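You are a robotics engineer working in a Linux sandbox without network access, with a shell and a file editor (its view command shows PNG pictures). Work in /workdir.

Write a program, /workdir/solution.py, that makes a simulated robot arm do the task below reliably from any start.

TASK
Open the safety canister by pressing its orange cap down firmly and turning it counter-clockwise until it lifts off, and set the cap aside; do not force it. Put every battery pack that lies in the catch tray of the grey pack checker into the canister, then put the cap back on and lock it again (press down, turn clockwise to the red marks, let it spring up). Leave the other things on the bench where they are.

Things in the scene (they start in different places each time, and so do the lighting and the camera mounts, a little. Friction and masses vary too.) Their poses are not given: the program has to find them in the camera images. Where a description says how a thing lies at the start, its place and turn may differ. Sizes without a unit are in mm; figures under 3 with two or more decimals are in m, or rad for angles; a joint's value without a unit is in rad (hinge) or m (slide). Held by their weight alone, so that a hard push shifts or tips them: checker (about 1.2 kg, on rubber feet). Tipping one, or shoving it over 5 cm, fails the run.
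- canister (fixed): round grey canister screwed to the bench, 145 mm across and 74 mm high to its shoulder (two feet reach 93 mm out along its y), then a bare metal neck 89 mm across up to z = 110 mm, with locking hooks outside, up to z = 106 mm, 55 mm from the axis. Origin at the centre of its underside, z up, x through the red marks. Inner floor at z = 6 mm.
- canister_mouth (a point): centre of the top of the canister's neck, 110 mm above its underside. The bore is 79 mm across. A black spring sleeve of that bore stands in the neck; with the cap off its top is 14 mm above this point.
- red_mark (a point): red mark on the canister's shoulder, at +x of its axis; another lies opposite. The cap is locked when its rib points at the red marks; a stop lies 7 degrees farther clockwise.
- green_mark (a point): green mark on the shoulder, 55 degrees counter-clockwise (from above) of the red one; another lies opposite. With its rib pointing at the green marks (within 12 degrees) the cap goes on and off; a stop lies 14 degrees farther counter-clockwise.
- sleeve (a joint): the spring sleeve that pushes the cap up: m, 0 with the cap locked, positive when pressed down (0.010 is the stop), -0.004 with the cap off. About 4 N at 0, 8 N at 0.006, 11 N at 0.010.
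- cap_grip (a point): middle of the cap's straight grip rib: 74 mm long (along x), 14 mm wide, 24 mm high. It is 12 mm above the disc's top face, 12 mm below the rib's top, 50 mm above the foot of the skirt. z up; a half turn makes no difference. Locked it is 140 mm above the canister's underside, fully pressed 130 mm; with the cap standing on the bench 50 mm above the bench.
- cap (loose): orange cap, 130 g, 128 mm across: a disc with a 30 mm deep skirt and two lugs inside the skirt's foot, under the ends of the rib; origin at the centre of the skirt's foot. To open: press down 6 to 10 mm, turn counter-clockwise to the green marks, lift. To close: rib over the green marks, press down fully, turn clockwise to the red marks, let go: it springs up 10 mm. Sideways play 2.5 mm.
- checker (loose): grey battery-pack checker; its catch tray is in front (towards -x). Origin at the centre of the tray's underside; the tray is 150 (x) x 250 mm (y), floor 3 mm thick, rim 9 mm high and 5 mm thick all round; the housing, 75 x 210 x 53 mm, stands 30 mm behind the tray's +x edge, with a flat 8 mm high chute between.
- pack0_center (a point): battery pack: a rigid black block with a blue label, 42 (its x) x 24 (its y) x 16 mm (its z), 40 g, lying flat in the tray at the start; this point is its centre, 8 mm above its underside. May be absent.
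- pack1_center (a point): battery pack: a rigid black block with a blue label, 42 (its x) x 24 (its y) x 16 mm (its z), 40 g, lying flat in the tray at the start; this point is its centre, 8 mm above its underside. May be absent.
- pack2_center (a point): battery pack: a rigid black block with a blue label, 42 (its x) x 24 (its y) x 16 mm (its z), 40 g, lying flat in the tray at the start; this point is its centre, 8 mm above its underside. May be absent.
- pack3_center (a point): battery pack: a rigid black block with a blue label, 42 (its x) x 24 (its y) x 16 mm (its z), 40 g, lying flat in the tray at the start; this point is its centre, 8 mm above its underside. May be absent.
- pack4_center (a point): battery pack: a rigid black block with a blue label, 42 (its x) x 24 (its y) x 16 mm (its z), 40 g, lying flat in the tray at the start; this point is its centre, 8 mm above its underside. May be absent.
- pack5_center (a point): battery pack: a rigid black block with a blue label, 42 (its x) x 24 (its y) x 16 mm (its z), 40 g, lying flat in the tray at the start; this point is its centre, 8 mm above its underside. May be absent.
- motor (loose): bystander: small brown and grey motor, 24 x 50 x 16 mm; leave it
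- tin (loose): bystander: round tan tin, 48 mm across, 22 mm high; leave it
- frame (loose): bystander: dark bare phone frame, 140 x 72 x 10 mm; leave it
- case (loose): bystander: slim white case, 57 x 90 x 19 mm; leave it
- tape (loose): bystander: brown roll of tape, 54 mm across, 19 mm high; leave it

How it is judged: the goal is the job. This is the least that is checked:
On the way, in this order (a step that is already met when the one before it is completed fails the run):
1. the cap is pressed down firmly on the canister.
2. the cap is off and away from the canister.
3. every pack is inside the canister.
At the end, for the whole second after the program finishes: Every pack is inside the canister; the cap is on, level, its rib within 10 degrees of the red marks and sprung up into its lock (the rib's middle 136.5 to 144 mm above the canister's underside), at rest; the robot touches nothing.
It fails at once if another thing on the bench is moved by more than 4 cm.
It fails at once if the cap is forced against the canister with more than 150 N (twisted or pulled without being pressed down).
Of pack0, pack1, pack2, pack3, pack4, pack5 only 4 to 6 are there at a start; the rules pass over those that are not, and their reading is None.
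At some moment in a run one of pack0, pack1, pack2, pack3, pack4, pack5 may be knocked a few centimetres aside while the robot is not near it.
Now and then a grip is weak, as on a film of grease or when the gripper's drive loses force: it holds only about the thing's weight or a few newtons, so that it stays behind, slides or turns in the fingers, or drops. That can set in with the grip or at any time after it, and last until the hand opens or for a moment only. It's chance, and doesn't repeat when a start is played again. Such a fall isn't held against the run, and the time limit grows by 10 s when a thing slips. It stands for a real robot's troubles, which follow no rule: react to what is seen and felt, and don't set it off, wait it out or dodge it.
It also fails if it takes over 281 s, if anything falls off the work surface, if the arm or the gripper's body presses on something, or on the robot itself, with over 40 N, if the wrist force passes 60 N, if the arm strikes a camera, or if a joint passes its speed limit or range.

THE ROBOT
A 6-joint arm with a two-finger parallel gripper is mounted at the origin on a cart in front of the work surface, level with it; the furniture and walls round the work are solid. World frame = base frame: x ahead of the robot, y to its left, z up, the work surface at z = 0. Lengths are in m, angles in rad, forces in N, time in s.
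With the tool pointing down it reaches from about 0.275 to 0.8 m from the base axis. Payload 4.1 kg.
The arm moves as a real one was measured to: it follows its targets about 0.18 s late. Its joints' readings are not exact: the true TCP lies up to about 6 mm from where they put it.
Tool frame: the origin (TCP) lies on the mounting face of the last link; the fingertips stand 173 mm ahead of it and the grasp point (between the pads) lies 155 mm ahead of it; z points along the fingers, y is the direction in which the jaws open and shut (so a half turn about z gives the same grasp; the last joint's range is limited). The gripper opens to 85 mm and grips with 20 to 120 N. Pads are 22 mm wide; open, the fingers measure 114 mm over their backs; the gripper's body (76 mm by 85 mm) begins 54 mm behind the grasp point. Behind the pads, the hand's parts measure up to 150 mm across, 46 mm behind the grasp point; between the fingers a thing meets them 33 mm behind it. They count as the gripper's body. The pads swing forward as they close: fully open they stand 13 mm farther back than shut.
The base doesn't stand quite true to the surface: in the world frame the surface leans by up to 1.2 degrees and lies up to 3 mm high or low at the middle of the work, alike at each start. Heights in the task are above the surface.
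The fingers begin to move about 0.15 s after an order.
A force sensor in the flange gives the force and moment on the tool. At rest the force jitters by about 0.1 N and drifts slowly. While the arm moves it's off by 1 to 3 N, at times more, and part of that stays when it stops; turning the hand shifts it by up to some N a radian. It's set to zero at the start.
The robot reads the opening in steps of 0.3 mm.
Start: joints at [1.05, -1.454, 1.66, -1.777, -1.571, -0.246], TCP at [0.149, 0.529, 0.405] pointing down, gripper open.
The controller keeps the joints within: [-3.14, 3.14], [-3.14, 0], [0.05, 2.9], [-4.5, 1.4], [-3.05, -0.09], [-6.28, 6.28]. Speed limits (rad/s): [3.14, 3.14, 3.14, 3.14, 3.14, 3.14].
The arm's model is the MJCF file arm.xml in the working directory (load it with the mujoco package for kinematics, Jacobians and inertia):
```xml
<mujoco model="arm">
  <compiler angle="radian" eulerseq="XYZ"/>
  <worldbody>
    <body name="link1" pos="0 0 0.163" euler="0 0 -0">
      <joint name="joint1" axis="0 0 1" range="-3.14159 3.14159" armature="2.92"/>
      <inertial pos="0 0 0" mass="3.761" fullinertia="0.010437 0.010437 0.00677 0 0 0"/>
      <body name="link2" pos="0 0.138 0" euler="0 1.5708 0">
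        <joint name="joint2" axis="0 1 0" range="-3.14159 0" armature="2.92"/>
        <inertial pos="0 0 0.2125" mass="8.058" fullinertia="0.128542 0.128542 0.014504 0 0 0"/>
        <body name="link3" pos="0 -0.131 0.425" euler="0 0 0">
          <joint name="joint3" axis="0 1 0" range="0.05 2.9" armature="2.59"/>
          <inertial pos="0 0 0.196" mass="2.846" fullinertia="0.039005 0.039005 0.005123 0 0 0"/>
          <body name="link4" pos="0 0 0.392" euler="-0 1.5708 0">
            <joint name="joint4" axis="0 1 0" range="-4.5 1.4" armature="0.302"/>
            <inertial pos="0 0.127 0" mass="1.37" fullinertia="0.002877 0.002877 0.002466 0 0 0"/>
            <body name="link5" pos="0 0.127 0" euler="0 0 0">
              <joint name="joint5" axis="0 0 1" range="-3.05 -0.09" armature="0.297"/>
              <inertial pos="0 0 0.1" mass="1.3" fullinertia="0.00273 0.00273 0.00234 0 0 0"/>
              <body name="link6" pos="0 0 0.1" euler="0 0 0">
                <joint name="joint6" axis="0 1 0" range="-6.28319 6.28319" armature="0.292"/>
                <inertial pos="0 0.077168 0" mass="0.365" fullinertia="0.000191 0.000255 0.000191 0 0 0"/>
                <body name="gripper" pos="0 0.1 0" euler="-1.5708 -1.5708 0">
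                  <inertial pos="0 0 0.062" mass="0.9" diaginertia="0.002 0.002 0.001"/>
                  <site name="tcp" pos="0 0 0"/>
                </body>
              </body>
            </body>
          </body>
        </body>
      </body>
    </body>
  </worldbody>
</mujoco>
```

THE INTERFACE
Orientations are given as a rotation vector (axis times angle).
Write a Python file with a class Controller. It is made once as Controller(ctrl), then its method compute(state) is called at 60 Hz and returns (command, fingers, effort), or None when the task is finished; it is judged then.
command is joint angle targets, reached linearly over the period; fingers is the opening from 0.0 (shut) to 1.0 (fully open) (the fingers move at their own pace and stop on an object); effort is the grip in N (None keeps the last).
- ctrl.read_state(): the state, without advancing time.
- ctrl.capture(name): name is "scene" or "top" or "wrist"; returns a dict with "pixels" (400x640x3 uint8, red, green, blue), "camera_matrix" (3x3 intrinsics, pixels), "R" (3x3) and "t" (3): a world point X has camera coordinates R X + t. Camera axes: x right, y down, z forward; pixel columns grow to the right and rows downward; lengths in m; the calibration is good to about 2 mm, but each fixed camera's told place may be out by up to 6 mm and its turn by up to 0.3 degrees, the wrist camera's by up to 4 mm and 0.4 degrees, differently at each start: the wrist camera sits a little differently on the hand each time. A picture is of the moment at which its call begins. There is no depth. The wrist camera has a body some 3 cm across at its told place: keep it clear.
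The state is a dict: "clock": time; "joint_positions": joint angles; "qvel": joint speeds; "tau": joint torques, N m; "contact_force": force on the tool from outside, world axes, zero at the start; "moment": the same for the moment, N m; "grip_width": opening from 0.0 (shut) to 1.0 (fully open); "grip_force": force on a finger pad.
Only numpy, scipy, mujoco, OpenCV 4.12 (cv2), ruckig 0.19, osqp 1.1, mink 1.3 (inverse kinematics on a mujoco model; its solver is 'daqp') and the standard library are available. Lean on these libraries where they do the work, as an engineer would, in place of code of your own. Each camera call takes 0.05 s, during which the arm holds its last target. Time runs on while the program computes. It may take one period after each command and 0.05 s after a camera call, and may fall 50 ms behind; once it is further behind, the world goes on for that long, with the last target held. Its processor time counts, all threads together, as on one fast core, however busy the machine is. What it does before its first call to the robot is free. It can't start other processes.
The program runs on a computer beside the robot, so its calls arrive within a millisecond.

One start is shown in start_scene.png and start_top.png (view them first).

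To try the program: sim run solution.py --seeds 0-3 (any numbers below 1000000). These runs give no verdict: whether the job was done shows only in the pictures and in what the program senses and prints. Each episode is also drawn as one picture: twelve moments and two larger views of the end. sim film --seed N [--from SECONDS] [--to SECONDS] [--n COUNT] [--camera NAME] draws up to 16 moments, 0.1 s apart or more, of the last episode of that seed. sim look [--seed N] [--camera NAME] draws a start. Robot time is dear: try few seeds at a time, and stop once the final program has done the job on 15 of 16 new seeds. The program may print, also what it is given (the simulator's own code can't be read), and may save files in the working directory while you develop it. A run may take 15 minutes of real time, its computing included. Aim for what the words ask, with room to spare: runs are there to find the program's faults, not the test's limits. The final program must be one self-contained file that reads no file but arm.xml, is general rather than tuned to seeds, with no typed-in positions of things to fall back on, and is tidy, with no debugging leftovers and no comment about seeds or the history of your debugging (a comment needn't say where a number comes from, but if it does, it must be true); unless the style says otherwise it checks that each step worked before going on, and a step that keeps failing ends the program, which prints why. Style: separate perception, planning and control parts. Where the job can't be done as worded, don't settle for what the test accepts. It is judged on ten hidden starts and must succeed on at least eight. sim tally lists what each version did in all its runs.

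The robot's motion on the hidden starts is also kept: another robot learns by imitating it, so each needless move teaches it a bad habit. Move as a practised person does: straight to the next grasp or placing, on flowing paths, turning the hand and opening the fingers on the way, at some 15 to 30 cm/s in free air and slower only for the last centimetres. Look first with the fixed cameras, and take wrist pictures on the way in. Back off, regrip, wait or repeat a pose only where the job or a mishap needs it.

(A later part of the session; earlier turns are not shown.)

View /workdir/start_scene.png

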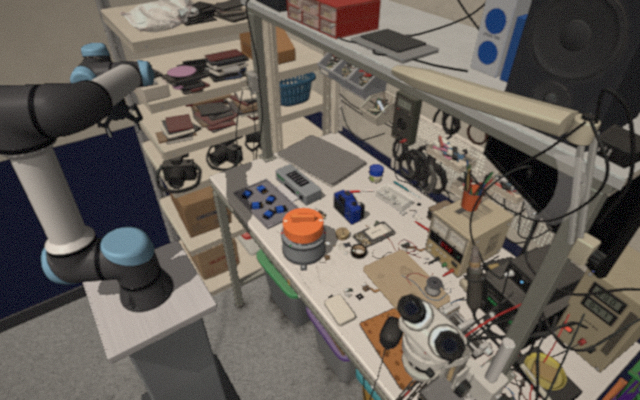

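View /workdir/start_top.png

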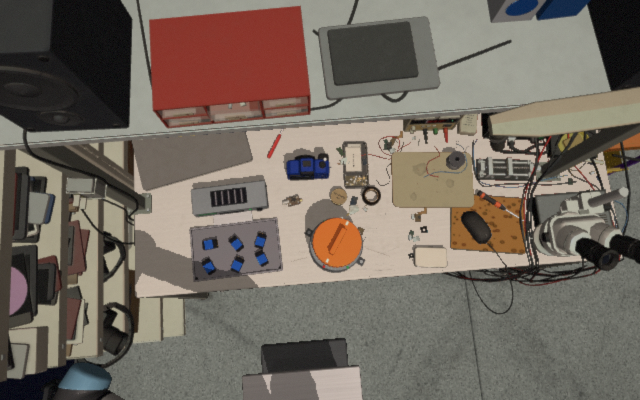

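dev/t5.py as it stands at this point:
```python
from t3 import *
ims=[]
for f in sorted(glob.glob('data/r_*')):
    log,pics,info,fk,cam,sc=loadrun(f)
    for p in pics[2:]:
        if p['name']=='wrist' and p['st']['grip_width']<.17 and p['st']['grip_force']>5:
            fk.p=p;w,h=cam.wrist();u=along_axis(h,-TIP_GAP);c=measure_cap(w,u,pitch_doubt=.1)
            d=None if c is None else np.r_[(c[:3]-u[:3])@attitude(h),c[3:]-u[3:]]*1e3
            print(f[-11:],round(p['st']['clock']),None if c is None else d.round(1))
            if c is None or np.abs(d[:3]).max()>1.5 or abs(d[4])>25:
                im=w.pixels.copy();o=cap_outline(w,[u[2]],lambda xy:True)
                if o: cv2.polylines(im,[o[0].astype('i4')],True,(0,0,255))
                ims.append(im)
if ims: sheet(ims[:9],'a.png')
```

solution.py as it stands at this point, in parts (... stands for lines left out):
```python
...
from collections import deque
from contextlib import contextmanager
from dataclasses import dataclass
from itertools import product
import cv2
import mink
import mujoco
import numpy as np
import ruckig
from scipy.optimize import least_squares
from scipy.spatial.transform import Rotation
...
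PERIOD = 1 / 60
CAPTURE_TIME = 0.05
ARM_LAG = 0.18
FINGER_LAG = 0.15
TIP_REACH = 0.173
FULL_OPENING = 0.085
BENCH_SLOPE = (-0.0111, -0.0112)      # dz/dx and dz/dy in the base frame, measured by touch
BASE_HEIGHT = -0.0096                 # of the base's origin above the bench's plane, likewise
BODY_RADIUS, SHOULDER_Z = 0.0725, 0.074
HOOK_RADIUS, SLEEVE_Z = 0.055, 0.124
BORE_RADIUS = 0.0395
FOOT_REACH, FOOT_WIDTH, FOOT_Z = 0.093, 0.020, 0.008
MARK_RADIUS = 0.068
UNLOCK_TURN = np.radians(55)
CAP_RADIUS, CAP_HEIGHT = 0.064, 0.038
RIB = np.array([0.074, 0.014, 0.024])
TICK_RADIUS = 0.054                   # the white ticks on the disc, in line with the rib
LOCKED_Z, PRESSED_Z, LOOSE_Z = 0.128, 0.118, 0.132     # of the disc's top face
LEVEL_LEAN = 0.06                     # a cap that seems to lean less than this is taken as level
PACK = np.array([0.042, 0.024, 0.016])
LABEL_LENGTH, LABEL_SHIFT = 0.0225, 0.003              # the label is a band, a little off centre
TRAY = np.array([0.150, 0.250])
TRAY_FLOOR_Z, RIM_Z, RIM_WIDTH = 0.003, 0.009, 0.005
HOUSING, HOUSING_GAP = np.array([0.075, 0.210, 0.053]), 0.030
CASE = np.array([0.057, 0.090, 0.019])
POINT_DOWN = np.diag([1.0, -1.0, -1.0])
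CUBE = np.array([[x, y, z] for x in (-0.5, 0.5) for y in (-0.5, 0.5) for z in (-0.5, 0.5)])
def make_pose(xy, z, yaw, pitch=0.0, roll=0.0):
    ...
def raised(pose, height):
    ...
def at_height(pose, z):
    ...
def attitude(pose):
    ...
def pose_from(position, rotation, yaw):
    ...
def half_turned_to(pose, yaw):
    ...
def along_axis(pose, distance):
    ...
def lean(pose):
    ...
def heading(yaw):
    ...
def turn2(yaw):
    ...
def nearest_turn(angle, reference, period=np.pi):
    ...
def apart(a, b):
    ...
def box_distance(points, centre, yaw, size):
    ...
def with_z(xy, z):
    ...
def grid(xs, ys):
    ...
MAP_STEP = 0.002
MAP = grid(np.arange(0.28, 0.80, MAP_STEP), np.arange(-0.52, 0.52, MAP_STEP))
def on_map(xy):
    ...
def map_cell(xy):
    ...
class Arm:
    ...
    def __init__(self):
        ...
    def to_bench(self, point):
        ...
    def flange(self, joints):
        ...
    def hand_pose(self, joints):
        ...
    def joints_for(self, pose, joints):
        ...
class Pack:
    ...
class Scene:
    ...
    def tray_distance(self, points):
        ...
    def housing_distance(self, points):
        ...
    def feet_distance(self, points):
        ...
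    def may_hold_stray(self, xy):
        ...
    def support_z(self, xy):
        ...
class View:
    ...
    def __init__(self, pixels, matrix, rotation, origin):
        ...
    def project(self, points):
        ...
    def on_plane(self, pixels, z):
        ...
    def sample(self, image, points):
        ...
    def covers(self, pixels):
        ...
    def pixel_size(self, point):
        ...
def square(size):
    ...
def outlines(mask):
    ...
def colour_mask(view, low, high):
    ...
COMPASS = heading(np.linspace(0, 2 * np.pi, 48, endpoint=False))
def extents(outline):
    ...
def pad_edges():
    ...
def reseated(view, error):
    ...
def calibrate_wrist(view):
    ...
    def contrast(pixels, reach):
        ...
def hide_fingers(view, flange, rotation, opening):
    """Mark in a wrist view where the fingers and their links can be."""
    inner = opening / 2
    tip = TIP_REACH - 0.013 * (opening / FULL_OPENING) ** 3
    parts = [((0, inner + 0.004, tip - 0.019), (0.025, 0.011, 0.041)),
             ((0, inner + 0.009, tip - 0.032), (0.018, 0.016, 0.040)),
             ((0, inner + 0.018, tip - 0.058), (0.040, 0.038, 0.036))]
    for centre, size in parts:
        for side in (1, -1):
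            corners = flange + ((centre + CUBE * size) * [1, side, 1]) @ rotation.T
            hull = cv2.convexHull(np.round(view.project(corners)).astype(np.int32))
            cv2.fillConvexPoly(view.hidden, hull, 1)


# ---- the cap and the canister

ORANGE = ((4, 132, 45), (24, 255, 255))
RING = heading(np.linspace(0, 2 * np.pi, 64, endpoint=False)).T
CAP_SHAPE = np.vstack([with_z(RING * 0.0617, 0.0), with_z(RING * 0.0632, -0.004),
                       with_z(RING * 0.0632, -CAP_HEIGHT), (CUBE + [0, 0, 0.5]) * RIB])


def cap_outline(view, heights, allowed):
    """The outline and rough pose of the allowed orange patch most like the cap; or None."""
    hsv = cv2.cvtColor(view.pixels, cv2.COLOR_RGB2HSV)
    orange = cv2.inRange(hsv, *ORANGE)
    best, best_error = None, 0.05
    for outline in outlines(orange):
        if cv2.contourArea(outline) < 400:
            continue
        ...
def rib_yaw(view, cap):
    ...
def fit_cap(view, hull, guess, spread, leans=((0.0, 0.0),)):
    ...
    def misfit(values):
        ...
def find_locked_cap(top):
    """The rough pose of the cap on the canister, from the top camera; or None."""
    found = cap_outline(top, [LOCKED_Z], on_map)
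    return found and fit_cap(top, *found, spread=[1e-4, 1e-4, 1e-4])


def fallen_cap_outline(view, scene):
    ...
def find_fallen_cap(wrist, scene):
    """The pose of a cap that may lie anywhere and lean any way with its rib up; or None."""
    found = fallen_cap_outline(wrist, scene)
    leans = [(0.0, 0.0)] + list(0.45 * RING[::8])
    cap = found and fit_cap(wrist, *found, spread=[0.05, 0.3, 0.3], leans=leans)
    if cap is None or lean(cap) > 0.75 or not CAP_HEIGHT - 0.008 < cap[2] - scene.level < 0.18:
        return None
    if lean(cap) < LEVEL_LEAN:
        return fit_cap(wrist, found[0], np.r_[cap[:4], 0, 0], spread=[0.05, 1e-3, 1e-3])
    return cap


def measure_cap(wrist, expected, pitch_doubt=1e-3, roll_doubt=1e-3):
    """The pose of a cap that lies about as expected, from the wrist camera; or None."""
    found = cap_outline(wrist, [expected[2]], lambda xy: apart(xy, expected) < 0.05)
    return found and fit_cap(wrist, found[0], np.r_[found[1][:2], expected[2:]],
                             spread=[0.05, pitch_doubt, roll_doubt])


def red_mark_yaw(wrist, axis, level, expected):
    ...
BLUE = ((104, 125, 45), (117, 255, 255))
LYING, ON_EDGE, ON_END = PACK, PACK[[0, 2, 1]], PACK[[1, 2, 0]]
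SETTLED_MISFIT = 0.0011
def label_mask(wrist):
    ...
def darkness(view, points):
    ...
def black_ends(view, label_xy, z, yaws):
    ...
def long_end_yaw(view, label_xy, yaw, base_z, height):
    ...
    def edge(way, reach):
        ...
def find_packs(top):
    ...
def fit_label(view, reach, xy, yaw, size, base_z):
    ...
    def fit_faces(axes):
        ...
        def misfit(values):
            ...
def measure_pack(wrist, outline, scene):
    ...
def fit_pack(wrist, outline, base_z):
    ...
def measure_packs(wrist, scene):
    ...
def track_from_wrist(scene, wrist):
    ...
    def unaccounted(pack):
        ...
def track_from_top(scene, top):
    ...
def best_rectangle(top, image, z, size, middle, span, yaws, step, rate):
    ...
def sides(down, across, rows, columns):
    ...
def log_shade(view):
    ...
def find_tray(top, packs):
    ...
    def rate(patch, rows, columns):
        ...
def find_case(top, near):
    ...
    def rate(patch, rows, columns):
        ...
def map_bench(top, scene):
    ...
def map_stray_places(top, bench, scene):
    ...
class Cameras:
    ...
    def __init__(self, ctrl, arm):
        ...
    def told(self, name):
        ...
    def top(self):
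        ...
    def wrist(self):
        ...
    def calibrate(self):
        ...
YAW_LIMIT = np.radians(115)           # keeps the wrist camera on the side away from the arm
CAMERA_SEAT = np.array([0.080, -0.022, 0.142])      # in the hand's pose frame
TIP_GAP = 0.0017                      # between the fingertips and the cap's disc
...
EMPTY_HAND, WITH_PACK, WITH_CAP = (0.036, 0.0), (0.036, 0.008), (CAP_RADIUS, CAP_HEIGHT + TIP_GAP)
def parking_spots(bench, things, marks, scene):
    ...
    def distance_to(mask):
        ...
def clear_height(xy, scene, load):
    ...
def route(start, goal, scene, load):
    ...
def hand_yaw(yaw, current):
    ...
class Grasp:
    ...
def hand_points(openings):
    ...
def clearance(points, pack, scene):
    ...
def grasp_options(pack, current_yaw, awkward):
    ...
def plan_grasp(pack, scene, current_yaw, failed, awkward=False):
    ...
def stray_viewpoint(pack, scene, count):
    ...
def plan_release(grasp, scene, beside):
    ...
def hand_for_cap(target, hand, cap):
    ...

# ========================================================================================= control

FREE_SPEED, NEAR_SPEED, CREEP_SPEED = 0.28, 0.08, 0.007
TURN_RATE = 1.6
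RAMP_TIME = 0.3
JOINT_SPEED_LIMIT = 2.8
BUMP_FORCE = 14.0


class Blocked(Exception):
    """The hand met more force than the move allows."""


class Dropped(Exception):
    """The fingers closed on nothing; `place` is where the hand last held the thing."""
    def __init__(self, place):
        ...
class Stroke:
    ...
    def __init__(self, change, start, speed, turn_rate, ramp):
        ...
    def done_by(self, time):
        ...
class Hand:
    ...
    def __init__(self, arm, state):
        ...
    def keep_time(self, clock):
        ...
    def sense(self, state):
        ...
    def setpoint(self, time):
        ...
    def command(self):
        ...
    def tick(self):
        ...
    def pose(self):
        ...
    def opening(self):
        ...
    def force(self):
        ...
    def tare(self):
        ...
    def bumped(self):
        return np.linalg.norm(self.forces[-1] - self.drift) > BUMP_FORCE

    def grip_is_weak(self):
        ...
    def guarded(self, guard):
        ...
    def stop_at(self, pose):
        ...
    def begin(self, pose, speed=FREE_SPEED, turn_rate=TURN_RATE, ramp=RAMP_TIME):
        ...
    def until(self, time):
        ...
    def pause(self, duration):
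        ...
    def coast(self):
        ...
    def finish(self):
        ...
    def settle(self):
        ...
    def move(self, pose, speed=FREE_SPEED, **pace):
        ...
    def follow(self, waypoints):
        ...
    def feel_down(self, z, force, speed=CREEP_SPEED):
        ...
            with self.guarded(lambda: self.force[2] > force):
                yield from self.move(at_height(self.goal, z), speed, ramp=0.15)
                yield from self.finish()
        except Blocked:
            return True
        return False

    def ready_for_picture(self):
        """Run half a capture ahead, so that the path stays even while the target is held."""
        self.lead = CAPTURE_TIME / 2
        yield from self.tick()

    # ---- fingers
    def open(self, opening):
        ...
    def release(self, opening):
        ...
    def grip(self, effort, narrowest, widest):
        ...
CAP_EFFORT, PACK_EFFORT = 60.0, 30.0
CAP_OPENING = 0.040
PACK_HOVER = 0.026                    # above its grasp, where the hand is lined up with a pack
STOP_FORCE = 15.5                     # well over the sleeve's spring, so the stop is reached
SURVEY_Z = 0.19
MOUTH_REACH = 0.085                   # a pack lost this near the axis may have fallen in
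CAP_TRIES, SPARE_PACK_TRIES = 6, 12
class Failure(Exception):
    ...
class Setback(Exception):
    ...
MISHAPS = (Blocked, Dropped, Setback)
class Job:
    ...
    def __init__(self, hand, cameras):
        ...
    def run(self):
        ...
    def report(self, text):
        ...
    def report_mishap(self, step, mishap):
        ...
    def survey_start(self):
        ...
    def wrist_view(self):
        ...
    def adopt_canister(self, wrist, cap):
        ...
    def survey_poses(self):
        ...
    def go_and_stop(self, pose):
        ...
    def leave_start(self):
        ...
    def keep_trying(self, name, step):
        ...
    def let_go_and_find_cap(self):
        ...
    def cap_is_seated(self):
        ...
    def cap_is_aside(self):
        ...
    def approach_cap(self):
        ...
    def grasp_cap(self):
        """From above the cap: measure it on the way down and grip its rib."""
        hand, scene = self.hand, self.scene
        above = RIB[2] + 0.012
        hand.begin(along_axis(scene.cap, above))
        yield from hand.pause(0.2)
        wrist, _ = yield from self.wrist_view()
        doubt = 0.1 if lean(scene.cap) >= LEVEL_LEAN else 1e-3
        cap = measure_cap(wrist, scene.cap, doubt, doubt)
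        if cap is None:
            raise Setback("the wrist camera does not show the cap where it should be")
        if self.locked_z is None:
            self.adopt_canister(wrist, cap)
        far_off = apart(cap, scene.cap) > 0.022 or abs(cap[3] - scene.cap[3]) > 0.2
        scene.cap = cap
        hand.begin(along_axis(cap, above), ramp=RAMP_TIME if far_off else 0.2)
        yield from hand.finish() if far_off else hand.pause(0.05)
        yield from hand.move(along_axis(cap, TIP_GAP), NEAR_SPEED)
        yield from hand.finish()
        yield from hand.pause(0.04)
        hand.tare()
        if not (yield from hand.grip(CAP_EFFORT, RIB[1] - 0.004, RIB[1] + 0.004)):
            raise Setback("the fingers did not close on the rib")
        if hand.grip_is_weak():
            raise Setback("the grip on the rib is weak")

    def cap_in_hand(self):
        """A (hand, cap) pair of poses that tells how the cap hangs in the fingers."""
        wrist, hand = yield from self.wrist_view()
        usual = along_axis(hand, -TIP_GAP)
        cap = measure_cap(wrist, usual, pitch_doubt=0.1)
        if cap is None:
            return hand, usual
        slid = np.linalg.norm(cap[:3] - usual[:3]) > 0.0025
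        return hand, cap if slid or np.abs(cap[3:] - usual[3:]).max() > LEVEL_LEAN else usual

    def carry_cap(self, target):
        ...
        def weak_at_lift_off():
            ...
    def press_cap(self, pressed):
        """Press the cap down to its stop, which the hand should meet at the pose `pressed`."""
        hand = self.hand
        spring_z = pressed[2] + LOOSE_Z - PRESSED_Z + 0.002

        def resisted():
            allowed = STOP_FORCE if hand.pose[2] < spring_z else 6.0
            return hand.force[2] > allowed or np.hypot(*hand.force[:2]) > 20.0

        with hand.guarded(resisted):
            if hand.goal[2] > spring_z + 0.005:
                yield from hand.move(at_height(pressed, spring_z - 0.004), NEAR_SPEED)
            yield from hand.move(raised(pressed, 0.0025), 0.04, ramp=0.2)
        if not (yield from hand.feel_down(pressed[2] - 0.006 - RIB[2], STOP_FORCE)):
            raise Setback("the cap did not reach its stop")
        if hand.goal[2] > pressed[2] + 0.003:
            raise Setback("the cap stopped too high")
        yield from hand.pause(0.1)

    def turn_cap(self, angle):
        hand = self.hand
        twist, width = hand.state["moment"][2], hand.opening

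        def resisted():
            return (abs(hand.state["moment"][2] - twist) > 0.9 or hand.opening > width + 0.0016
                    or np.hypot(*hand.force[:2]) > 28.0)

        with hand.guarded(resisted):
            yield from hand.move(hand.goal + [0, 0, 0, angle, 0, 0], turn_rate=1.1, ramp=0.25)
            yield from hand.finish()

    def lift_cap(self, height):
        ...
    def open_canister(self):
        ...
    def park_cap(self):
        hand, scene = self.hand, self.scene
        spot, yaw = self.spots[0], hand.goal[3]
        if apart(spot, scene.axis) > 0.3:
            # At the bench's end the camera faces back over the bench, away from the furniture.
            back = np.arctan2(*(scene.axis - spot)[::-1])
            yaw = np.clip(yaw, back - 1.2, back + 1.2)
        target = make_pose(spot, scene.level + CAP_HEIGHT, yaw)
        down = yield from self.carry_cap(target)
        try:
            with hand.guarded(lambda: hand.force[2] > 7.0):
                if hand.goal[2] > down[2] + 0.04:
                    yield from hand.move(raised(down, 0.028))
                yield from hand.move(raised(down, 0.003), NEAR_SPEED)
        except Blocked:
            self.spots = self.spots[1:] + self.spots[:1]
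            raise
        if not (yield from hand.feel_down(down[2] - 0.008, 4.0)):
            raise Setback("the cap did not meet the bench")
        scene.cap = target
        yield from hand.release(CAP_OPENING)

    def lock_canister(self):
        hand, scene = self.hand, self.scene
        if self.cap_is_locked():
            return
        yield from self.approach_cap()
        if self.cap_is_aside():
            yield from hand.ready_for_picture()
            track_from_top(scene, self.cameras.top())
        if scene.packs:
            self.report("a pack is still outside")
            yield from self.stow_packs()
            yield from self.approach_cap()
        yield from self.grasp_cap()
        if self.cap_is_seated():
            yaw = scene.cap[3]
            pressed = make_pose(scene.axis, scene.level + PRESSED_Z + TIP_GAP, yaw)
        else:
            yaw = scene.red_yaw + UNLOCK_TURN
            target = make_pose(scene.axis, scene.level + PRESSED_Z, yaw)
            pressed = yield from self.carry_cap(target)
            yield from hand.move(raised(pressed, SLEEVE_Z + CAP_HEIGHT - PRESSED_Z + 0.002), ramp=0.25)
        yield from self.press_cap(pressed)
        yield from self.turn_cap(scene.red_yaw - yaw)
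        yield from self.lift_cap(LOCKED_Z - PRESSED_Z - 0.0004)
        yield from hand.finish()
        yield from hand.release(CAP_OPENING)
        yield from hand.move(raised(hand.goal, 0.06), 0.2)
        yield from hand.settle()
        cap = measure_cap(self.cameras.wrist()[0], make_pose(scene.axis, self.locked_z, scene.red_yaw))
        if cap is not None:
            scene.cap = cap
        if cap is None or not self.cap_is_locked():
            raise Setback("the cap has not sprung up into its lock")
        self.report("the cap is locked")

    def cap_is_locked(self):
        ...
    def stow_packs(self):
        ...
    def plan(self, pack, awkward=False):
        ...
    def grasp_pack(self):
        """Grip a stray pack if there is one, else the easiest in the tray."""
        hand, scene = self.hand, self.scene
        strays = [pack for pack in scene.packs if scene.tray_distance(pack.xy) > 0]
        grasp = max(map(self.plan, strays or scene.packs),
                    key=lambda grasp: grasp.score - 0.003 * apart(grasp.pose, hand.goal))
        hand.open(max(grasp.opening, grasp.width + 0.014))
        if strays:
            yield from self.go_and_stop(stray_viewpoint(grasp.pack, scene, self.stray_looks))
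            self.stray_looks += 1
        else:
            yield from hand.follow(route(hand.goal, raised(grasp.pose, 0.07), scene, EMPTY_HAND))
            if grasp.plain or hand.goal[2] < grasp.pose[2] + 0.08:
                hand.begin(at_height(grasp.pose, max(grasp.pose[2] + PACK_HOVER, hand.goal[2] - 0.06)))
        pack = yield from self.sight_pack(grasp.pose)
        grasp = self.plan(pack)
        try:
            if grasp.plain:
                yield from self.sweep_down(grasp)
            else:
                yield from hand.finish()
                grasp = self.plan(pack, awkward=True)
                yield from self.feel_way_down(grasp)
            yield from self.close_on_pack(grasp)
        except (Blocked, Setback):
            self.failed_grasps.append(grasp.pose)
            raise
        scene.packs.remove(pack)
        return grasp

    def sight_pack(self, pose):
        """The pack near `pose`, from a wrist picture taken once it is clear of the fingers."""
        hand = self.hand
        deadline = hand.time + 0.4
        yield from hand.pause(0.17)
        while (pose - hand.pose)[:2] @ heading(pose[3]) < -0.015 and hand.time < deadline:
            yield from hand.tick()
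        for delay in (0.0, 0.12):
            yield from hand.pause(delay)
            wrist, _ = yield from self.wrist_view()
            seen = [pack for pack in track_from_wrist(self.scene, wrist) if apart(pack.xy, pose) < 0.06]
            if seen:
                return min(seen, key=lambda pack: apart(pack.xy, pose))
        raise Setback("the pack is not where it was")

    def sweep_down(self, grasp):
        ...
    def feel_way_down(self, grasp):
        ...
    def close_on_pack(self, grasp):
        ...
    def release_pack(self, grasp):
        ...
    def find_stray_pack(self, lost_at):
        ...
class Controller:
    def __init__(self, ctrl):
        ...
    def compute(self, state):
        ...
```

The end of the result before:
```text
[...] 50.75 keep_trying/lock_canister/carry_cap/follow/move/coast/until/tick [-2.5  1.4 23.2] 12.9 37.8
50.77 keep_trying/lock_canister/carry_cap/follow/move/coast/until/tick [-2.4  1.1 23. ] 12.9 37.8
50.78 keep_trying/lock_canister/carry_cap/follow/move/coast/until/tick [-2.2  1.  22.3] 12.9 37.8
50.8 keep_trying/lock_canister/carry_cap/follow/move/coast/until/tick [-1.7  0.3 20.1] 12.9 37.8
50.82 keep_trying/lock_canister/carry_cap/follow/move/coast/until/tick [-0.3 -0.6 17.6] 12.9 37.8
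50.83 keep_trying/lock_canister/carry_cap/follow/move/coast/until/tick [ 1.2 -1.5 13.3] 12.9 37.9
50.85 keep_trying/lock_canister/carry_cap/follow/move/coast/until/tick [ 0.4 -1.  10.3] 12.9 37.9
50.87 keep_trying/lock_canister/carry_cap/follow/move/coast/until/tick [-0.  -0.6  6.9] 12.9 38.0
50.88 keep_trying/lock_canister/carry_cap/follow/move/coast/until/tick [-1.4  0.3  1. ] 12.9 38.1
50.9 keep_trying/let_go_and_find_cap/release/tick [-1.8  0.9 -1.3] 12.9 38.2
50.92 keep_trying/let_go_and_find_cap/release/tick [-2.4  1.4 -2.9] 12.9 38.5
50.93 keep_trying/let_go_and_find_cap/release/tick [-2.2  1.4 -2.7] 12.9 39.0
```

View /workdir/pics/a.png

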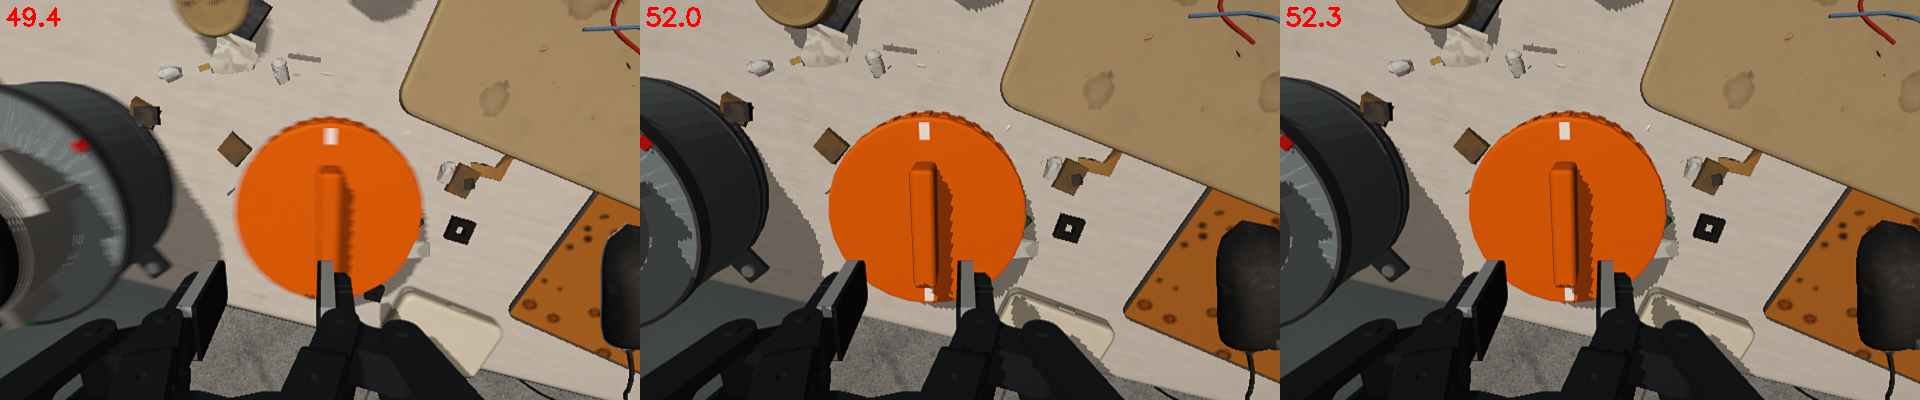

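```bash
cd /workdir; python - <<'E'
s=open('solution.py').read()
def rep(a,b):
    global s
    assert s.count(a)==1,(s.count(a),a); s=s.replace(a,b)
rep('''        return np.linalg.norm(self.forces[-1] - self.drift) > BUMP_FORCE
''','''        """Whether the force jumped. A vertical load that only goes away is no bump."""
        force = self.forces[-1]
        usual = np.r_[self.drift[:2], np.clip(force[2], *sorted((0.0, self.drift[2])))]
        return np.linalg.norm(force - usual) > BUMP_FORCE
''')
rep('''def measure_cap(wrist, expected, pitch_doubt=1e-3, roll_doubt=1e-3):
    """The pose of a cap that lies about as expected, from the wrist camera; or None."""''','''def measure_cap(wrist, expected, spread):
    """The pose of a cap that lies about as expected, from the wrist camera; or None."""''')
rep('''np.r_[found[1][:2], expected[2:]],
                             spread=[0.05, pitch_doubt, roll_doubt])''','''np.r_[found[1][:2], expected[2:]], spread)''')
rep("spread=[1e-4, 1e-4, 1e-4]","AS_EXPECTED");rep("spread=[0.05, 0.3, 0.3], leans=leans","ANYHOW, leans");rep("spread=[0.05, 1e-3, 1e-3]","LEVEL")
rep("measure_cap(wrist, usual, pitch_doubt=0.1)","measure_cap(wrist, usual, IN_FINGERS)")
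rep("measure_cap(self.cameras.wrist()[0], make_pose(scene.axis, self.locked_z, scene.red_yaw))","measure_cap(self.cameras.wrist()[0], make_pose(scene.axis, self.locked_z, scene.red_yaw), LEVEL)")
rep('''(CUBE + [0, 0, 0.5]) * RIB])
''','''(CUBE + [0, 0, 0.5]) * RIB])

# How far a cap's (z, pitch, roll) may be from what is expected.
AS_EXPECTED, LEVEL = (1e-4, 1e-4, 1e-4), (0.05, 1e-3, 1e-3)
IN_FINGERS, LEANING, ANYHOW = (0.05, 0.1, 1e-3), (0.05, 0.1, 0.1), (0.05, 0.3, 0.3)
''')
rep('''        hand.begin(along_axis(scene.cap, above))
        yield from hand.pause(0.2)
        wrist, _ = yield from self.wrist_view()
        doubt = 0.1 if lean(scene.cap) >= LEVEL_LEAN else 1e-3
        cap = measure_cap(wrist, scene.cap, doubt, doubt)
''','''        hand.begin(along_axis(scene.cap, above), NEAR_SPEED)
        yield from hand.wait_for_sharp_picture()
        wrist, _ = yield from self.wrist_view()
        if self.locked_z is None:
            spread = LEVEL
        else:
            spread = AS_EXPECTED if lean(scene.cap) < LEVEL_LEAN else LEANING
        cap = measure_cap(wrist, scene.cap, spread)
''')
rep('''    def ready_for_picture(self):''','''    def wait_for_sharp_picture(self):
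        """Go on until the hand's sideways speed is low enough not to blur a picture."""
        before, deadline = (self.pose, self.time), self.time + 0.45
        while self.time < deadline:
            yield from self.pause(2 * PERIOD)
            if apart(self.pose, before[0]) < BLUR_SPEED * (self.time - before[1]):
                return
            before = self.pose, self.time

    def ready_for_picture(self):''')
rep("BUMP_FORCE = 14.0\n","BUMP_FORCE = 14.0\nBLUR_SPEED = 0.11\n")
rep('''        hand = self.hand
        deadline = hand.time + 0.4
        yield from hand.pause(0.17)
        while (pose - hand.pose)[:2] @ heading(pose[3]) < -0.015 and hand.time < deadline:
            yield from hand.tick()
''','''        hand = self.hand
        yield from hand.wait_for_sharp_picture()
''')
rep("from a wrist picture taken once it is clear of the fingers.","from a wrist picture taken as the hand arrives over it.")
rep('''                hand.begin(at_height(grasp.pose, max(grasp.pose[2] + PACK_HOVER, hand.goal[2] - 0.06)))
''','''                z = max(grasp.pose[2] + PACK_HOVER, hand.goal[2] - 0.06)
                hand.begin(at_height(grasp.pose, z), (hand.goal[2] - z) / 0.4)
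''')
rep('''        scene.cap = target
        yield from hand.release''','''        scene.cap = raised(target, hand.goal[2] - down[2])
        yield from hand.release''')
open('solution.py','w').write(s)
E
sed -i 's/measure_cap(w,u,pitch_doubt=.1)/measure_cap(w,u,IN_FINGERS)/' dev/t5.py; python dev/mk.py; sim run dev/rec.py --seeds 11-14
```

```bash
cd /workdir; sed -n '/^# =* task/,$p' solution.py
```

```text
seed 11: ran (43.89 s, 0.17 s of it while the program computed)
  peaks (forces smoothed over 0.04 s; joint_speed as a share of its limit): {'wrist_N': 20.12, 'joint_speed': 0.41}
  printed:
       0.0 s  5 packs lie in the tray
       feel True from 123.0 moved 2.4
       feel True from 43.5 moved 3.3
       9.4 s  the cap is off and set aside
      34.4 s  every pack is in the canister
       feel True from 123.0 moved 2.4
      42.5 s  the cap is locked
    rec 2207613
    level 0.8 shift [10.4 -3.5] cap dz 0.0 dyaw -0.0 dxy 0.4
seed 12: ran (43.58 s, 0.15 s of it while the program computed)
  peaks (forces smoothed over 0.04 s; joint_speed as a share of its limit): {'wrist_N': 21.83, 'joint_speed': 0.66}
  printed:
       0.0 s  5 packs lie in the tray
       feel True from 122.8 moved 2.3
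       feel True from 43.3 moved 3.2
       9.3 s  the cap is off and set aside
      34.1 s  every pack is in the canister
       feel True from 122.8 moved 2.2
      42.2 s  the cap is locked
    rec 2207442
    level 0.6 shift [ 2.6 -7.5] cap dz -0.0 dyaw 0.0 dxy 0.4
seed 13: ran (44.46 s, 0.17 s of it while the program computed)
  peaks (forces smoothed over 0.04 s; joint_speed as a share of its limit): {'wrist_N': 21.66, 'joint_speed': 0.45}
  printed:
       0.0 s  5 packs lie in the tray
       feel True from 122.9 moved 2.4
       feel True from 43.4 moved 3.2
       9.4 s  the cap is off and set aside
      35.0 s  every pack is in the canister
       feel True from 122.9 moved 2.2
      43.1 s  the cap is locked
    rec 2207553
    level 0.7 shift [-0.7 -6. ] cap dz 0.0 dyaw 0.1 dxy 0.1
seed 14: ran (52.03 s, 0.2 s of it while the program computed)
  peaks (forces smoothed over 0.04 s; joint_speed as a share of its limit): {'wrist_N': 20.04, 'joint_speed': 0.65}
  printed:
       0.0 s  6 packs lie in the tray
       feel True from 122.6 moved 2.4
       feel True from 43.1 moved 3.0
       9.4 s  the cap is off and set aside
      39.1 s  every pack is in the canister
      42.8 s  could not lock the canister: the grip on the rib is weak
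       feel True from 122.6 moved 2.0
      50.7 s  the cap is locked
    rec 2207733
    level 0.4 shift [  4.6 -10.9] cap dz -0.1 dyaw 0.0 dxy 0.5
seed 11 drawn, picture: /workdir/pics/film_64_11.png
seed 12 drawn, picture: /workdir/pics/film_64_12.png
seed 13 drawn, picture: /workdir/pics/film_64_13.png
seed 14 drawn, picture: /workdir/pics/film_64_14.png
4 run
```

```text
# ============================================================================================ task

CAP_EFFORT, PACK_EFFORT = 60.0, 30.0
CAP_OPENING = 0.040
PACK_HOVER = 0.026                    # above its grasp, where the hand is lined up with a pack
STOP_FORCE = 15.5                     # well over the sleeve's spring, so the stop is reached
SURVEY_Z = 0.19
MOUTH_REACH = 0.085                   # a pack lost this near the axis may have fallen in
CAP_TRIES, SPARE_PACK_TRIES = 6, 12


class Failure(Exception):
    """The job cannot be finished."""


class Setback(Exception):
    """A step did not work and may be tried again."""


MISHAPS = (Blocked, Dropped, Setback)


class Job:
    """The steps of the task, as generators that yield each period."""

    def __init__(self, hand, cameras):
        self.hand, self.cameras = hand, cameras
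        self.scene = None
        self.spots = []
        self.packs_left = 0
        self.beside = None
        self.failed_grasps = []
        self.stray_looks = 0
        self.locked_z = None          # of the cap as the wrist camera first saw it

    def run(self):
        self.survey_start()
        yield from self.leave_start()
        yield from self.keep_trying("open the canister", self.open_canister)
        yield from self.stow_packs()
        yield from self.keep_trying("lock the canister", self.lock_canister)

    def report(self, text):
        print(f"{self.hand.state['clock']:6.1f} s  {text}")

    def report_mishap(self, step, mishap):
        self.report(f"could not {step}: {str(mishap) or type(mishap).__name__.lower()}")

    # ---- looking

    def survey_start(self):
        if not self.cameras.calibrate():
            self.report("the pads do not show clearly; using the wrist camera's told place")
        top = self.cameras.top()
        cap, packs = find_locked_cap(top), find_packs(top)
        if cap is None or not packs:
            raise Failure("the top camera does not show the cap and the packs")
        cap = half_turned_to(cap, 0.0)
        scene = self.scene = Scene(cap[:2], cap[3], cap, *find_tray(top, packs), packs)
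        scene.packs = [pack for pack in packs if scene.tray_distance(pack.xy) < 0]
        self.packs_left = len(scene.packs)
        bench, things, marks = map_bench(top, scene)
        scene.stray_places = map_stray_places(top, bench, scene)
        self.spots = parking_spots(bench, things, marks, scene)
        self.report(f"{self.packs_left} packs lie in the tray")

    def wrist_view(self):
        yield from self.hand.ready_for_picture()
        return self.cameras.wrist()

    def adopt_canister(self, wrist, cap):
        """Take the canister's place from the first close view, and line the top camera up."""
        scene, shift = self.scene, cap[:2] - self.scene.axis
        scene.axis, scene.level, self.locked_z = cap[:2], cap[2] - LOCKED_Z, cap[2]
        scene.red_yaw = red_mark_yaw(wrist, scene.axis, scene.level, cap[3]) or cap[3]
        self.cameras.top_error[:2] = shift
        scene.tray_xy = scene.tray_xy + shift
        self.spots = [spot + shift for spot in self.spots]
        for pack in scene.packs:
            pack.xy, pack.base_z = pack.xy + shift, scene.level + TRAY_FLOOR_Z

    def survey_poses(self):
        """Poses to search from: the canister's far side, its tray side, and the tray."""
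        scene = self.scene
        aside = scene.axis - scene.tray_xy
        aside = 0.11 * aside / np.linalg.norm(aside)
        places = [scene.axis + aside, scene.axis - aside, scene.tray_xy]
        if apart(self.hand.goal, places[1]) < apart(self.hand.goal, scene.axis):
            places = [places[1], places[2], places[0]]
        return [make_pose(xy - [0.04, 0], scene.level + SURVEY_Z, 0.0) for xy in places]

    def go_and_stop(self, pose):
        yield from self.hand.follow(route(self.hand.goal, pose, self.scene, EMPTY_HAND))
        yield from self.hand.settle()

    # ---- the cap

    def leave_start(self):
        """Draw the hand in sideways first: a rack stands just ahead of the start pose."""
        hand, cap = self.hand, self.scene.cap
        hand.open(CAP_OPENING)
        way = raised(cap, 0.065) - hand.goal
        yield from hand.move(hand.goal + way * [0.12, 0.25, 0.2, 0.2, 0, 0], ramp=0.4)

    def keep_trying(self, name, step):
        for _ in range(CAP_TRIES):
            try:
                yield from step()
                return
            except MISHAPS as mishap:
                self.report_mishap(name, mishap)
            yield from self.let_go_and_find_cap()
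        raise Failure(f"could not {name} in {CAP_TRIES} tries")

    def let_go_and_find_cap(self):
        hand, scene = self.hand, self.scene
        yield from hand.release(CAP_OPENING)
        with hand.guarded(lambda: False):
            clear = max(scene.level + 0.11, min(hand.goal[2] + 0.06, scene.level + SURVEY_Z + 0.025))
            yield from hand.move(make_pose(hand.goal, clear, hand.goal[3]), 0.2)
            yield from hand.settle()
        for pose in self.survey_poses() + [None]:
            cap = find_fallen_cap(self.cameras.wrist()[0], scene)
            found = cap is None and fallen_cap_outline(self.cameras.top(), scene)
            if found:
                yield from self.go_and_stop(make_pose(found[1], scene.level + SURVEY_Z, 0.0))
                cap = find_fallen_cap(self.cameras.wrist()[0], scene)
            if cap is not None:
                scene.cap = cap
                return
            if pose is not None:
                yield from self.go_and_stop(pose)
        raise Failure("the cap is lost or does not lie with its rib up")

    def cap_is_seated(self):
        scene = self.scene
        return (apart(scene.cap, scene.axis) < 0.006 and lean(scene.cap) < LEVEL_LEAN
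                and scene.cap[2] - scene.level < LOOSE_Z + 0.008)

    def cap_is_aside(self):
        scene = self.scene
        return (apart(scene.cap, scene.axis) > 0.145 and scene.cap[2] - scene.level < CAP_HEIGHT + 0.012
                and scene.tray_distance(scene.cap) > CAP_RADIUS - 0.01)

    def approach_cap(self):
        """Go above the cap, with the half turn that suits the work on the canister."""
        hand, scene = self.hand, self.scene
        scene.cap = half_turned_to(scene.cap, hand_yaw(scene.cap[3], scene.red_yaw + UNLOCK_TURN / 2))
        hand.open(CAP_OPENING)
        yield from hand.follow(route(hand.goal, along_axis(scene.cap, 0.070), scene, EMPTY_HAND))

    def grasp_cap(self):
        """From above the cap: measure it on the way down and grip its rib."""
        hand, scene = self.hand, self.scene
        above = RIB[2] + 0.012
        hand.begin(along_axis(scene.cap, above), NEAR_SPEED)
        yield from hand.wait_for_sharp_picture()
        wrist, _ = yield from self.wrist_view()
        if self.locked_z is None:
            spread = LEVEL
        else:
            spread = AS_EXPECTED if lean(scene.cap) < LEVEL_LEAN else LEANING
        cap = measure_cap(wrist, scene.cap, spread)
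        if cap is None:
            raise Setback("the wrist camera does not show the cap where it should be")
        if self.locked_z is None:
            self.adopt_canister(wrist, cap)
        far_off = apart(cap, scene.cap) > 0.022 or abs(cap[3] - scene.cap[3]) > 0.2
        scene.cap = cap
        hand.begin(along_axis(cap, above), ramp=RAMP_TIME if far_off else 0.2)
        yield from hand.finish() if far_off else hand.pause(0.05)
        yield from hand.move(along_axis(cap, TIP_GAP), NEAR_SPEED)
        yield from hand.finish()
        yield from hand.pause(0.04)
        hand.tare()
        if not (yield from hand.grip(CAP_EFFORT, RIB[1] - 0.004, RIB[1] + 0.004)):
            raise Setback("the fingers did not close on the rib")
        if hand.grip_is_weak():
            raise Setback("the grip on the rib is weak")

    def cap_in_hand(self):
        """A (hand, cap) pair of poses that tells how the cap hangs in the fingers."""
        wrist, hand = yield from self.wrist_view()
        usual = along_axis(hand, -TIP_GAP)
        cap = measure_cap(wrist, usual, IN_FINGERS)
        if cap is None:
            return hand, usual
        slid = np.linalg.norm(cap[:3] - usual[:3]) > 0.0025
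        return hand, cap if slid or np.abs(cap[3:] - usual[3:]).max() > LEVEL_LEAN else usual

    def carry_cap(self, target):
        """Carry the cap to above `target`; returns the hand's pose that will bring it there."""
        hand, start = self.hand, self.hand.goal

        def weak_at_lift_off():
            return hand.grip_is_weak() and apart(hand.setpoint(hand.time), start) < 0.002

        try:
            with hand.guarded(lambda: hand.bumped() or weak_at_lift_off()):
                yield from hand.follow(route(start, target, self.scene, WITH_CAP))
        except Blocked:
            if not hand.grip_is_weak():
                raise
            yield from hand.move(at_height(hand.goal, min(hand.goal[2], start[2] + 0.004)), NEAR_SPEED)
            yield from hand.finish()
            raise Setback("the grip on the rib is weak") from None
        poses = yield from self.cap_in_hand()
        hand.tare()
        return hand_for_cap(target, *poses)

    def press_cap(self, pressed):
        """Press the cap down to its stop, which the hand should meet at the pose `pressed`."""
        hand = self.hand
        spring_z = pressed[2] + LOOSE_Z - PRESSED_Z + 0.002

        def resisted():
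            allowed = STOP_FORCE if hand.pose[2] < spring_z else 6.0
            return hand.force[2] > allowed or np.hypot(*hand.force[:2]) > 20.0

        with hand.guarded(resisted):
            if hand.goal[2] > spring_z + 0.005:
                yield from hand.move(at_height(pressed, spring_z - 0.004), NEAR_SPEED)
            yield from hand.move(raised(pressed, 0.0025), 0.04, ramp=0.2)
        if not (yield from hand.feel_down(pressed[2] - 0.006 - RIB[2], STOP_FORCE)):
            raise Setback("the cap did not reach its stop")
        if hand.goal[2] > pressed[2] + 0.003:
            raise Setback("the cap stopped too high")
        yield from hand.pause(0.1)

    def turn_cap(self, angle):
        hand = self.hand
        twist, width = hand.state["moment"][2], hand.opening

        def resisted():
            return (abs(hand.state["moment"][2] - twist) > 0.9 or hand.opening > width + 0.0016
                    or np.hypot(*hand.force[:2]) > 28.0)

        with hand.guarded(resisted):
            yield from hand.move(hand.goal + [0, 0, 0, angle, 0, 0], turn_rate=1.1, ramp=0.25)
            yield from hand.finish()

    def lift_cap(self, height):
        """Raise the gripped cap, stopping at once if it catches."""
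        hand = self.hand
        with hand.guarded(lambda: hand.force[2] < -9.0):
            yield from hand.move(raised(hand.goal, height), 0.04, ramp=0.2)

    def open_canister(self):
        hand, scene = self.hand, self.scene
        if self.locked_z is not None and self.cap_is_aside():
            return
        yield from self.approach_cap()
        yield from self.grasp_cap()
        to_green = scene.red_yaw + UNLOCK_TURN - scene.cap[3]
        if self.cap_is_seated() and (abs(to_green) > 0.1 or scene.cap[2] < self.locked_z):
            yield from self.press_cap(make_pose(scene.axis, scene.level + PRESSED_Z + TIP_GAP, scene.cap[3]))
            yield from self.turn_cap(to_green)
            if hand.grip_is_weak():
                yield from self.lift_cap(0.005)
                raise Setback("the grip on the rib is weak")
        yield from self.lift_cap(0.012)
        yield from self.park_cap()
        self.report("the cap is off and set aside")

    def park_cap(self):
        hand, scene = self.hand, self.scene
        spot, yaw = self.spots[0], hand.goal[3]
        if apart(spot, scene.axis) > 0.3:
            # At the bench's end the camera faces back over the bench, away from the furniture.
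            back = np.arctan2(*(scene.axis - spot)[::-1])
            yaw = np.clip(yaw, back - 1.2, back + 1.2)
        target = make_pose(spot, scene.level + CAP_HEIGHT, yaw)
        down = yield from self.carry_cap(target)
        try:
            with hand.guarded(lambda: hand.force[2] > 7.0):
                if hand.goal[2] > down[2] + 0.04:
                    yield from hand.move(raised(down, 0.028))
                yield from hand.move(raised(down, 0.003), NEAR_SPEED)
        except Blocked:
            self.spots = self.spots[1:] + self.spots[:1]
            raise
        if not (yield from hand.feel_down(down[2] - 0.008, 4.0)):
            raise Setback("the cap did not meet the bench")
        scene.cap = raised(target, hand.goal[2] - down[2])
        yield from hand.release(CAP_OPENING)

    def lock_canister(self):
        hand, scene = self.hand, self.scene
        if self.cap_is_locked():
            return
        yield from self.approach_cap()
        if self.cap_is_aside():
            yield from hand.ready_for_picture()
            track_from_top(scene, self.cameras.top())
        if scene.packs:
            self.report("a pack is still outside")
            yield from self.stow_packs()
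            yield from self.approach_cap()
        yield from self.grasp_cap()
        if self.cap_is_seated():
            yaw = scene.cap[3]
            pressed = make_pose(scene.axis, scene.level + PRESSED_Z + TIP_GAP, yaw)
        else:
            yaw = scene.red_yaw + UNLOCK_TURN
            target = make_pose(scene.axis, scene.level + PRESSED_Z, yaw)
            pressed = yield from self.carry_cap(target)
            yield from hand.move(raised(pressed, SLEEVE_Z + CAP_HEIGHT - PRESSED_Z + 0.002), ramp=0.25)
        yield from self.press_cap(pressed)
        yield from self.turn_cap(scene.red_yaw - yaw)
        yield from self.lift_cap(LOCKED_Z - PRESSED_Z - 0.0004)
        yield from hand.finish()
        yield from hand.release(CAP_OPENING)
        yield from hand.move(raised(hand.goal, 0.06), 0.2)
        yield from hand.settle()
        cap = measure_cap(self.cameras.wrist()[0], make_pose(scene.axis, self.locked_z, scene.red_yaw), LEVEL)
        if cap is not None:
            scene.cap = cap
        if cap is None or not self.cap_is_locked():
            raise Setback("the cap has not sprung up into its lock")
        self.report("the cap is locked")

    def cap_is_locked(self):
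        cap, red_yaw = self.scene.cap, self.scene.red_yaw
        return (self.cap_is_seated() and abs(cap[2] - self.locked_z) < 0.0025
                and abs(nearest_turn(cap[3], red_yaw) - red_yaw) < np.radians(6))

    # ---- the packs

    def stow_packs(self):
        scene = self.scene
        for _ in range(len(scene.packs) + SPARE_PACK_TRIES):
            try:
                grasp = yield from self.grasp_pack()
                yield from self.release_pack(grasp)
            except MISHAPS as mishap:
                self.report_mishap("stow a pack", mishap)
                yield from self.find_stray_pack(mishap.place if isinstance(mishap, Dropped) else None)
            if not scene.packs and self.packs_left > 0:
                yield from self.find_stray_pack(None)
            if not scene.packs:
                self.report("every pack is in the canister")
                return
        raise Failure("the packs could not all be stowed")

    def plan(self, pack, awkward=False):
        return plan_grasp(pack, self.scene, self.hand.goal[3], self.failed_grasps, awkward)

    def grasp_pack(self):
        """Grip a stray pack if there is one, else the easiest in the tray."""
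        hand, scene = self.hand, self.scene
        strays = [pack for pack in scene.packs if scene.tray_distance(pack.xy) > 0]
        grasp = max(map(self.plan, strays or scene.packs),
                    key=lambda grasp: grasp.score - 0.003 * apart(grasp.pose, hand.goal))
        hand.open(max(grasp.opening, grasp.width + 0.014))
        if strays:
            yield from self.go_and_stop(stray_viewpoint(grasp.pack, scene, self.stray_looks))
            self.stray_looks += 1
        else:
            yield from hand.follow(route(hand.goal, raised(grasp.pose, 0.07), scene, EMPTY_HAND))
            if grasp.plain or hand.goal[2] < grasp.pose[2] + 0.08:
                z = max(grasp.pose[2] + PACK_HOVER, hand.goal[2] - 0.06)
                hand.begin(at_height(grasp.pose, z), (hand.goal[2] - z) / 0.4)
        pack = yield from self.sight_pack(grasp.pose)
        grasp = self.plan(pack)
        try:
            if grasp.plain:
                yield from self.sweep_down(grasp)
            else:
                yield from hand.finish()
                grasp = self.plan(pack, awkward=True)
                yield from self.feel_way_down(grasp)
            yield from self.close_on_pack(grasp)
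        except (Blocked, Setback):
            self.failed_grasps.append(grasp.pose)
            raise
        scene.packs.remove(pack)
        return grasp

    def sight_pack(self, pose):
        """The pack near `pose`, from a wrist picture taken as the hand arrives over it."""
        hand = self.hand
        yield from hand.wait_for_sharp_picture()
        for delay in (0.0, 0.12):
            yield from hand.pause(delay)
            wrist, _ = yield from self.wrist_view()
            seen = [pack for pack in track_from_wrist(self.scene, wrist) if apart(pack.xy, pose) < 0.06]
            if seen:
                return min(seen, key=lambda pack: apart(pack.xy, pose))
        raise Setback("the pack is not where it was")

    def sweep_down(self, grasp):
        """Bend the running descent towards a plain grasp."""
        hand, hover = self.hand, raised(grasp.pose, PACK_HOVER)
        hand.open(grasp.opening)
        far_off = apart(hover, hand.goal) > 0.008 or abs(hover[3] - hand.goal[3]) > 0.25
        yield from hand.move(at_height(hover, max(hand.goal[2], hover[2])),
                             ramp=RAMP_TIME if far_off else 0.15)
        if far_off:
            yield from hand.pause(RAMP_TIME / 2)
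        if hand.goal[2] > hover[2] + 0.01:
            yield from hand.move(hover)
        hand.tare()
        with hand.guarded(lambda: hand.force[2] > 7.0):
            yield from hand.move(grasp.pose, NEAR_SPEED, ramp=0.25)
            yield from hand.finish()
        yield from hand.pause(0.08)

    def feel_way_down(self, grasp):
        """Line up above an awkward grasp and go down to it slowly enough to stop on a touch."""
        hand, top = self.hand, grasp.pack.base_z + grasp.pack.size[2]
        hand.open(grasp.opening)
        yield from hand.follow(route(hand.goal, at_height(grasp.pose, hand.goal[2]), self.scene, EMPTY_HAND))
        yield from hand.move(at_height(grasp.pose, hand.goal[2]), ramp=0.15)
        yield from hand.finish()
        hand.tare()
        with hand.guarded(lambda: np.linalg.norm(hand.force) > 8.0):
            yield from hand.move(at_height(grasp.pose, top + 0.035), 0.1)
            yield from hand.move(at_height(grasp.pose, top + 0.012), 0.03)
        if (yield from hand.feel_down(grasp.pose[2], 5.0, speed=0.015)):
            if hand.goal[2] > top - 0.003:
                raise Setback("a finger landed on something")
            yield from hand.move(raised(hand.goal, 0.002), ramp=0.1)

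    def close_on_pack(self, grasp):
        hand = self.hand
        for _ in range(2):
            if not (yield from hand.grip(PACK_EFFORT, PACK[2] - 0.004, PACK[0] + 0.008)):
                raise Setback("the fingers did not close on the pack")
            if not hand.grip_is_weak():
                return
            self.report("the grip on the pack is weak")
            yield from hand.release(grasp.opening)
        raise Setback("the grip stays weak")

    def release_pack(self, grasp):
        """Carry the pack over the bore and let it go; meanwhile see whether the others moved."""
        hand, scene = self.hand, self.scene
        pose, beside = plan_release(grasp, scene, self.beside)
        yield from hand.follow(route(hand.goal, pose, scene, WITH_PACK))
        yield from hand.move(pose, 0.1)
        yield from hand.finish()
        hand.open(hand.opening + 0.014)
        yield from hand.tick()
        top = self.cameras.top()
        yield from hand.release(hand.fingers)
        self.packs_left, self.beside = self.packs_left - 1, beside
        track_from_top(scene, top)

    def find_stray_pack(self, lost_at):
        """Look round until all packs still to be stowed are found; one may be lost at a place."""
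        hand, scene = self.hand, self.scene
        if hand.held is not None:
            lost_at = hand.pose
            yield from hand.release(hand.opening + 0.012)
        hand.open(max(hand.fingers, PACK[1] + 0.014))
        with hand.guarded(lambda: False):
            yield from hand.move(at_height(hand.goal, max(hand.goal[2], scene.level + 0.077)), 0.2)
            yield from hand.settle()
        from_axis = np.inf if lost_at is None else apart(lost_at, scene.axis)
        poses = self.survey_poses()
        if from_axis < MOUTH_REACH:
            poses = [pose for pose in poses
                     if from_axis > BORE_RADIUS / 2 and apart(pose, scene.axis) < 0.15]
        for pose in poses + [None]:
            track_from_wrist(scene, self.cameras.wrist()[0])
            track_from_top(scene, self.cameras.top())
            if len(scene.packs) >= self.packs_left:
                return
            if pose is not None:
                yield from self.go_and_stop(pose)
        if from_axis > MOUTH_REACH:
            raise Failure("a pack is nowhere to be seen")
        self.report("the pack fell into the canister")
        self.packs_left -= 1


class Controller:
    def __init__(self, ctrl):
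        arm = Arm()
        self.ctrl = ctrl
        self.hand = Hand(arm, ctrl.read_state())
        self.job = Job(self.hand, Cameras(ctrl, arm))
        self.steps = self.job.run()

    def compute(self, state):
        self.hand.sense(state)
        try:
            next(self.steps)
        except StopIteration:
            return None
        except (Failure, *MISHAPS) as reason:
            self.job.report(f"giving up: {str(reason) or type(reason).__name__.lower()}")
            return None
        self.hand.keep_time(self.ctrl.read_state()["clock"])
        return self.hand.command()
```

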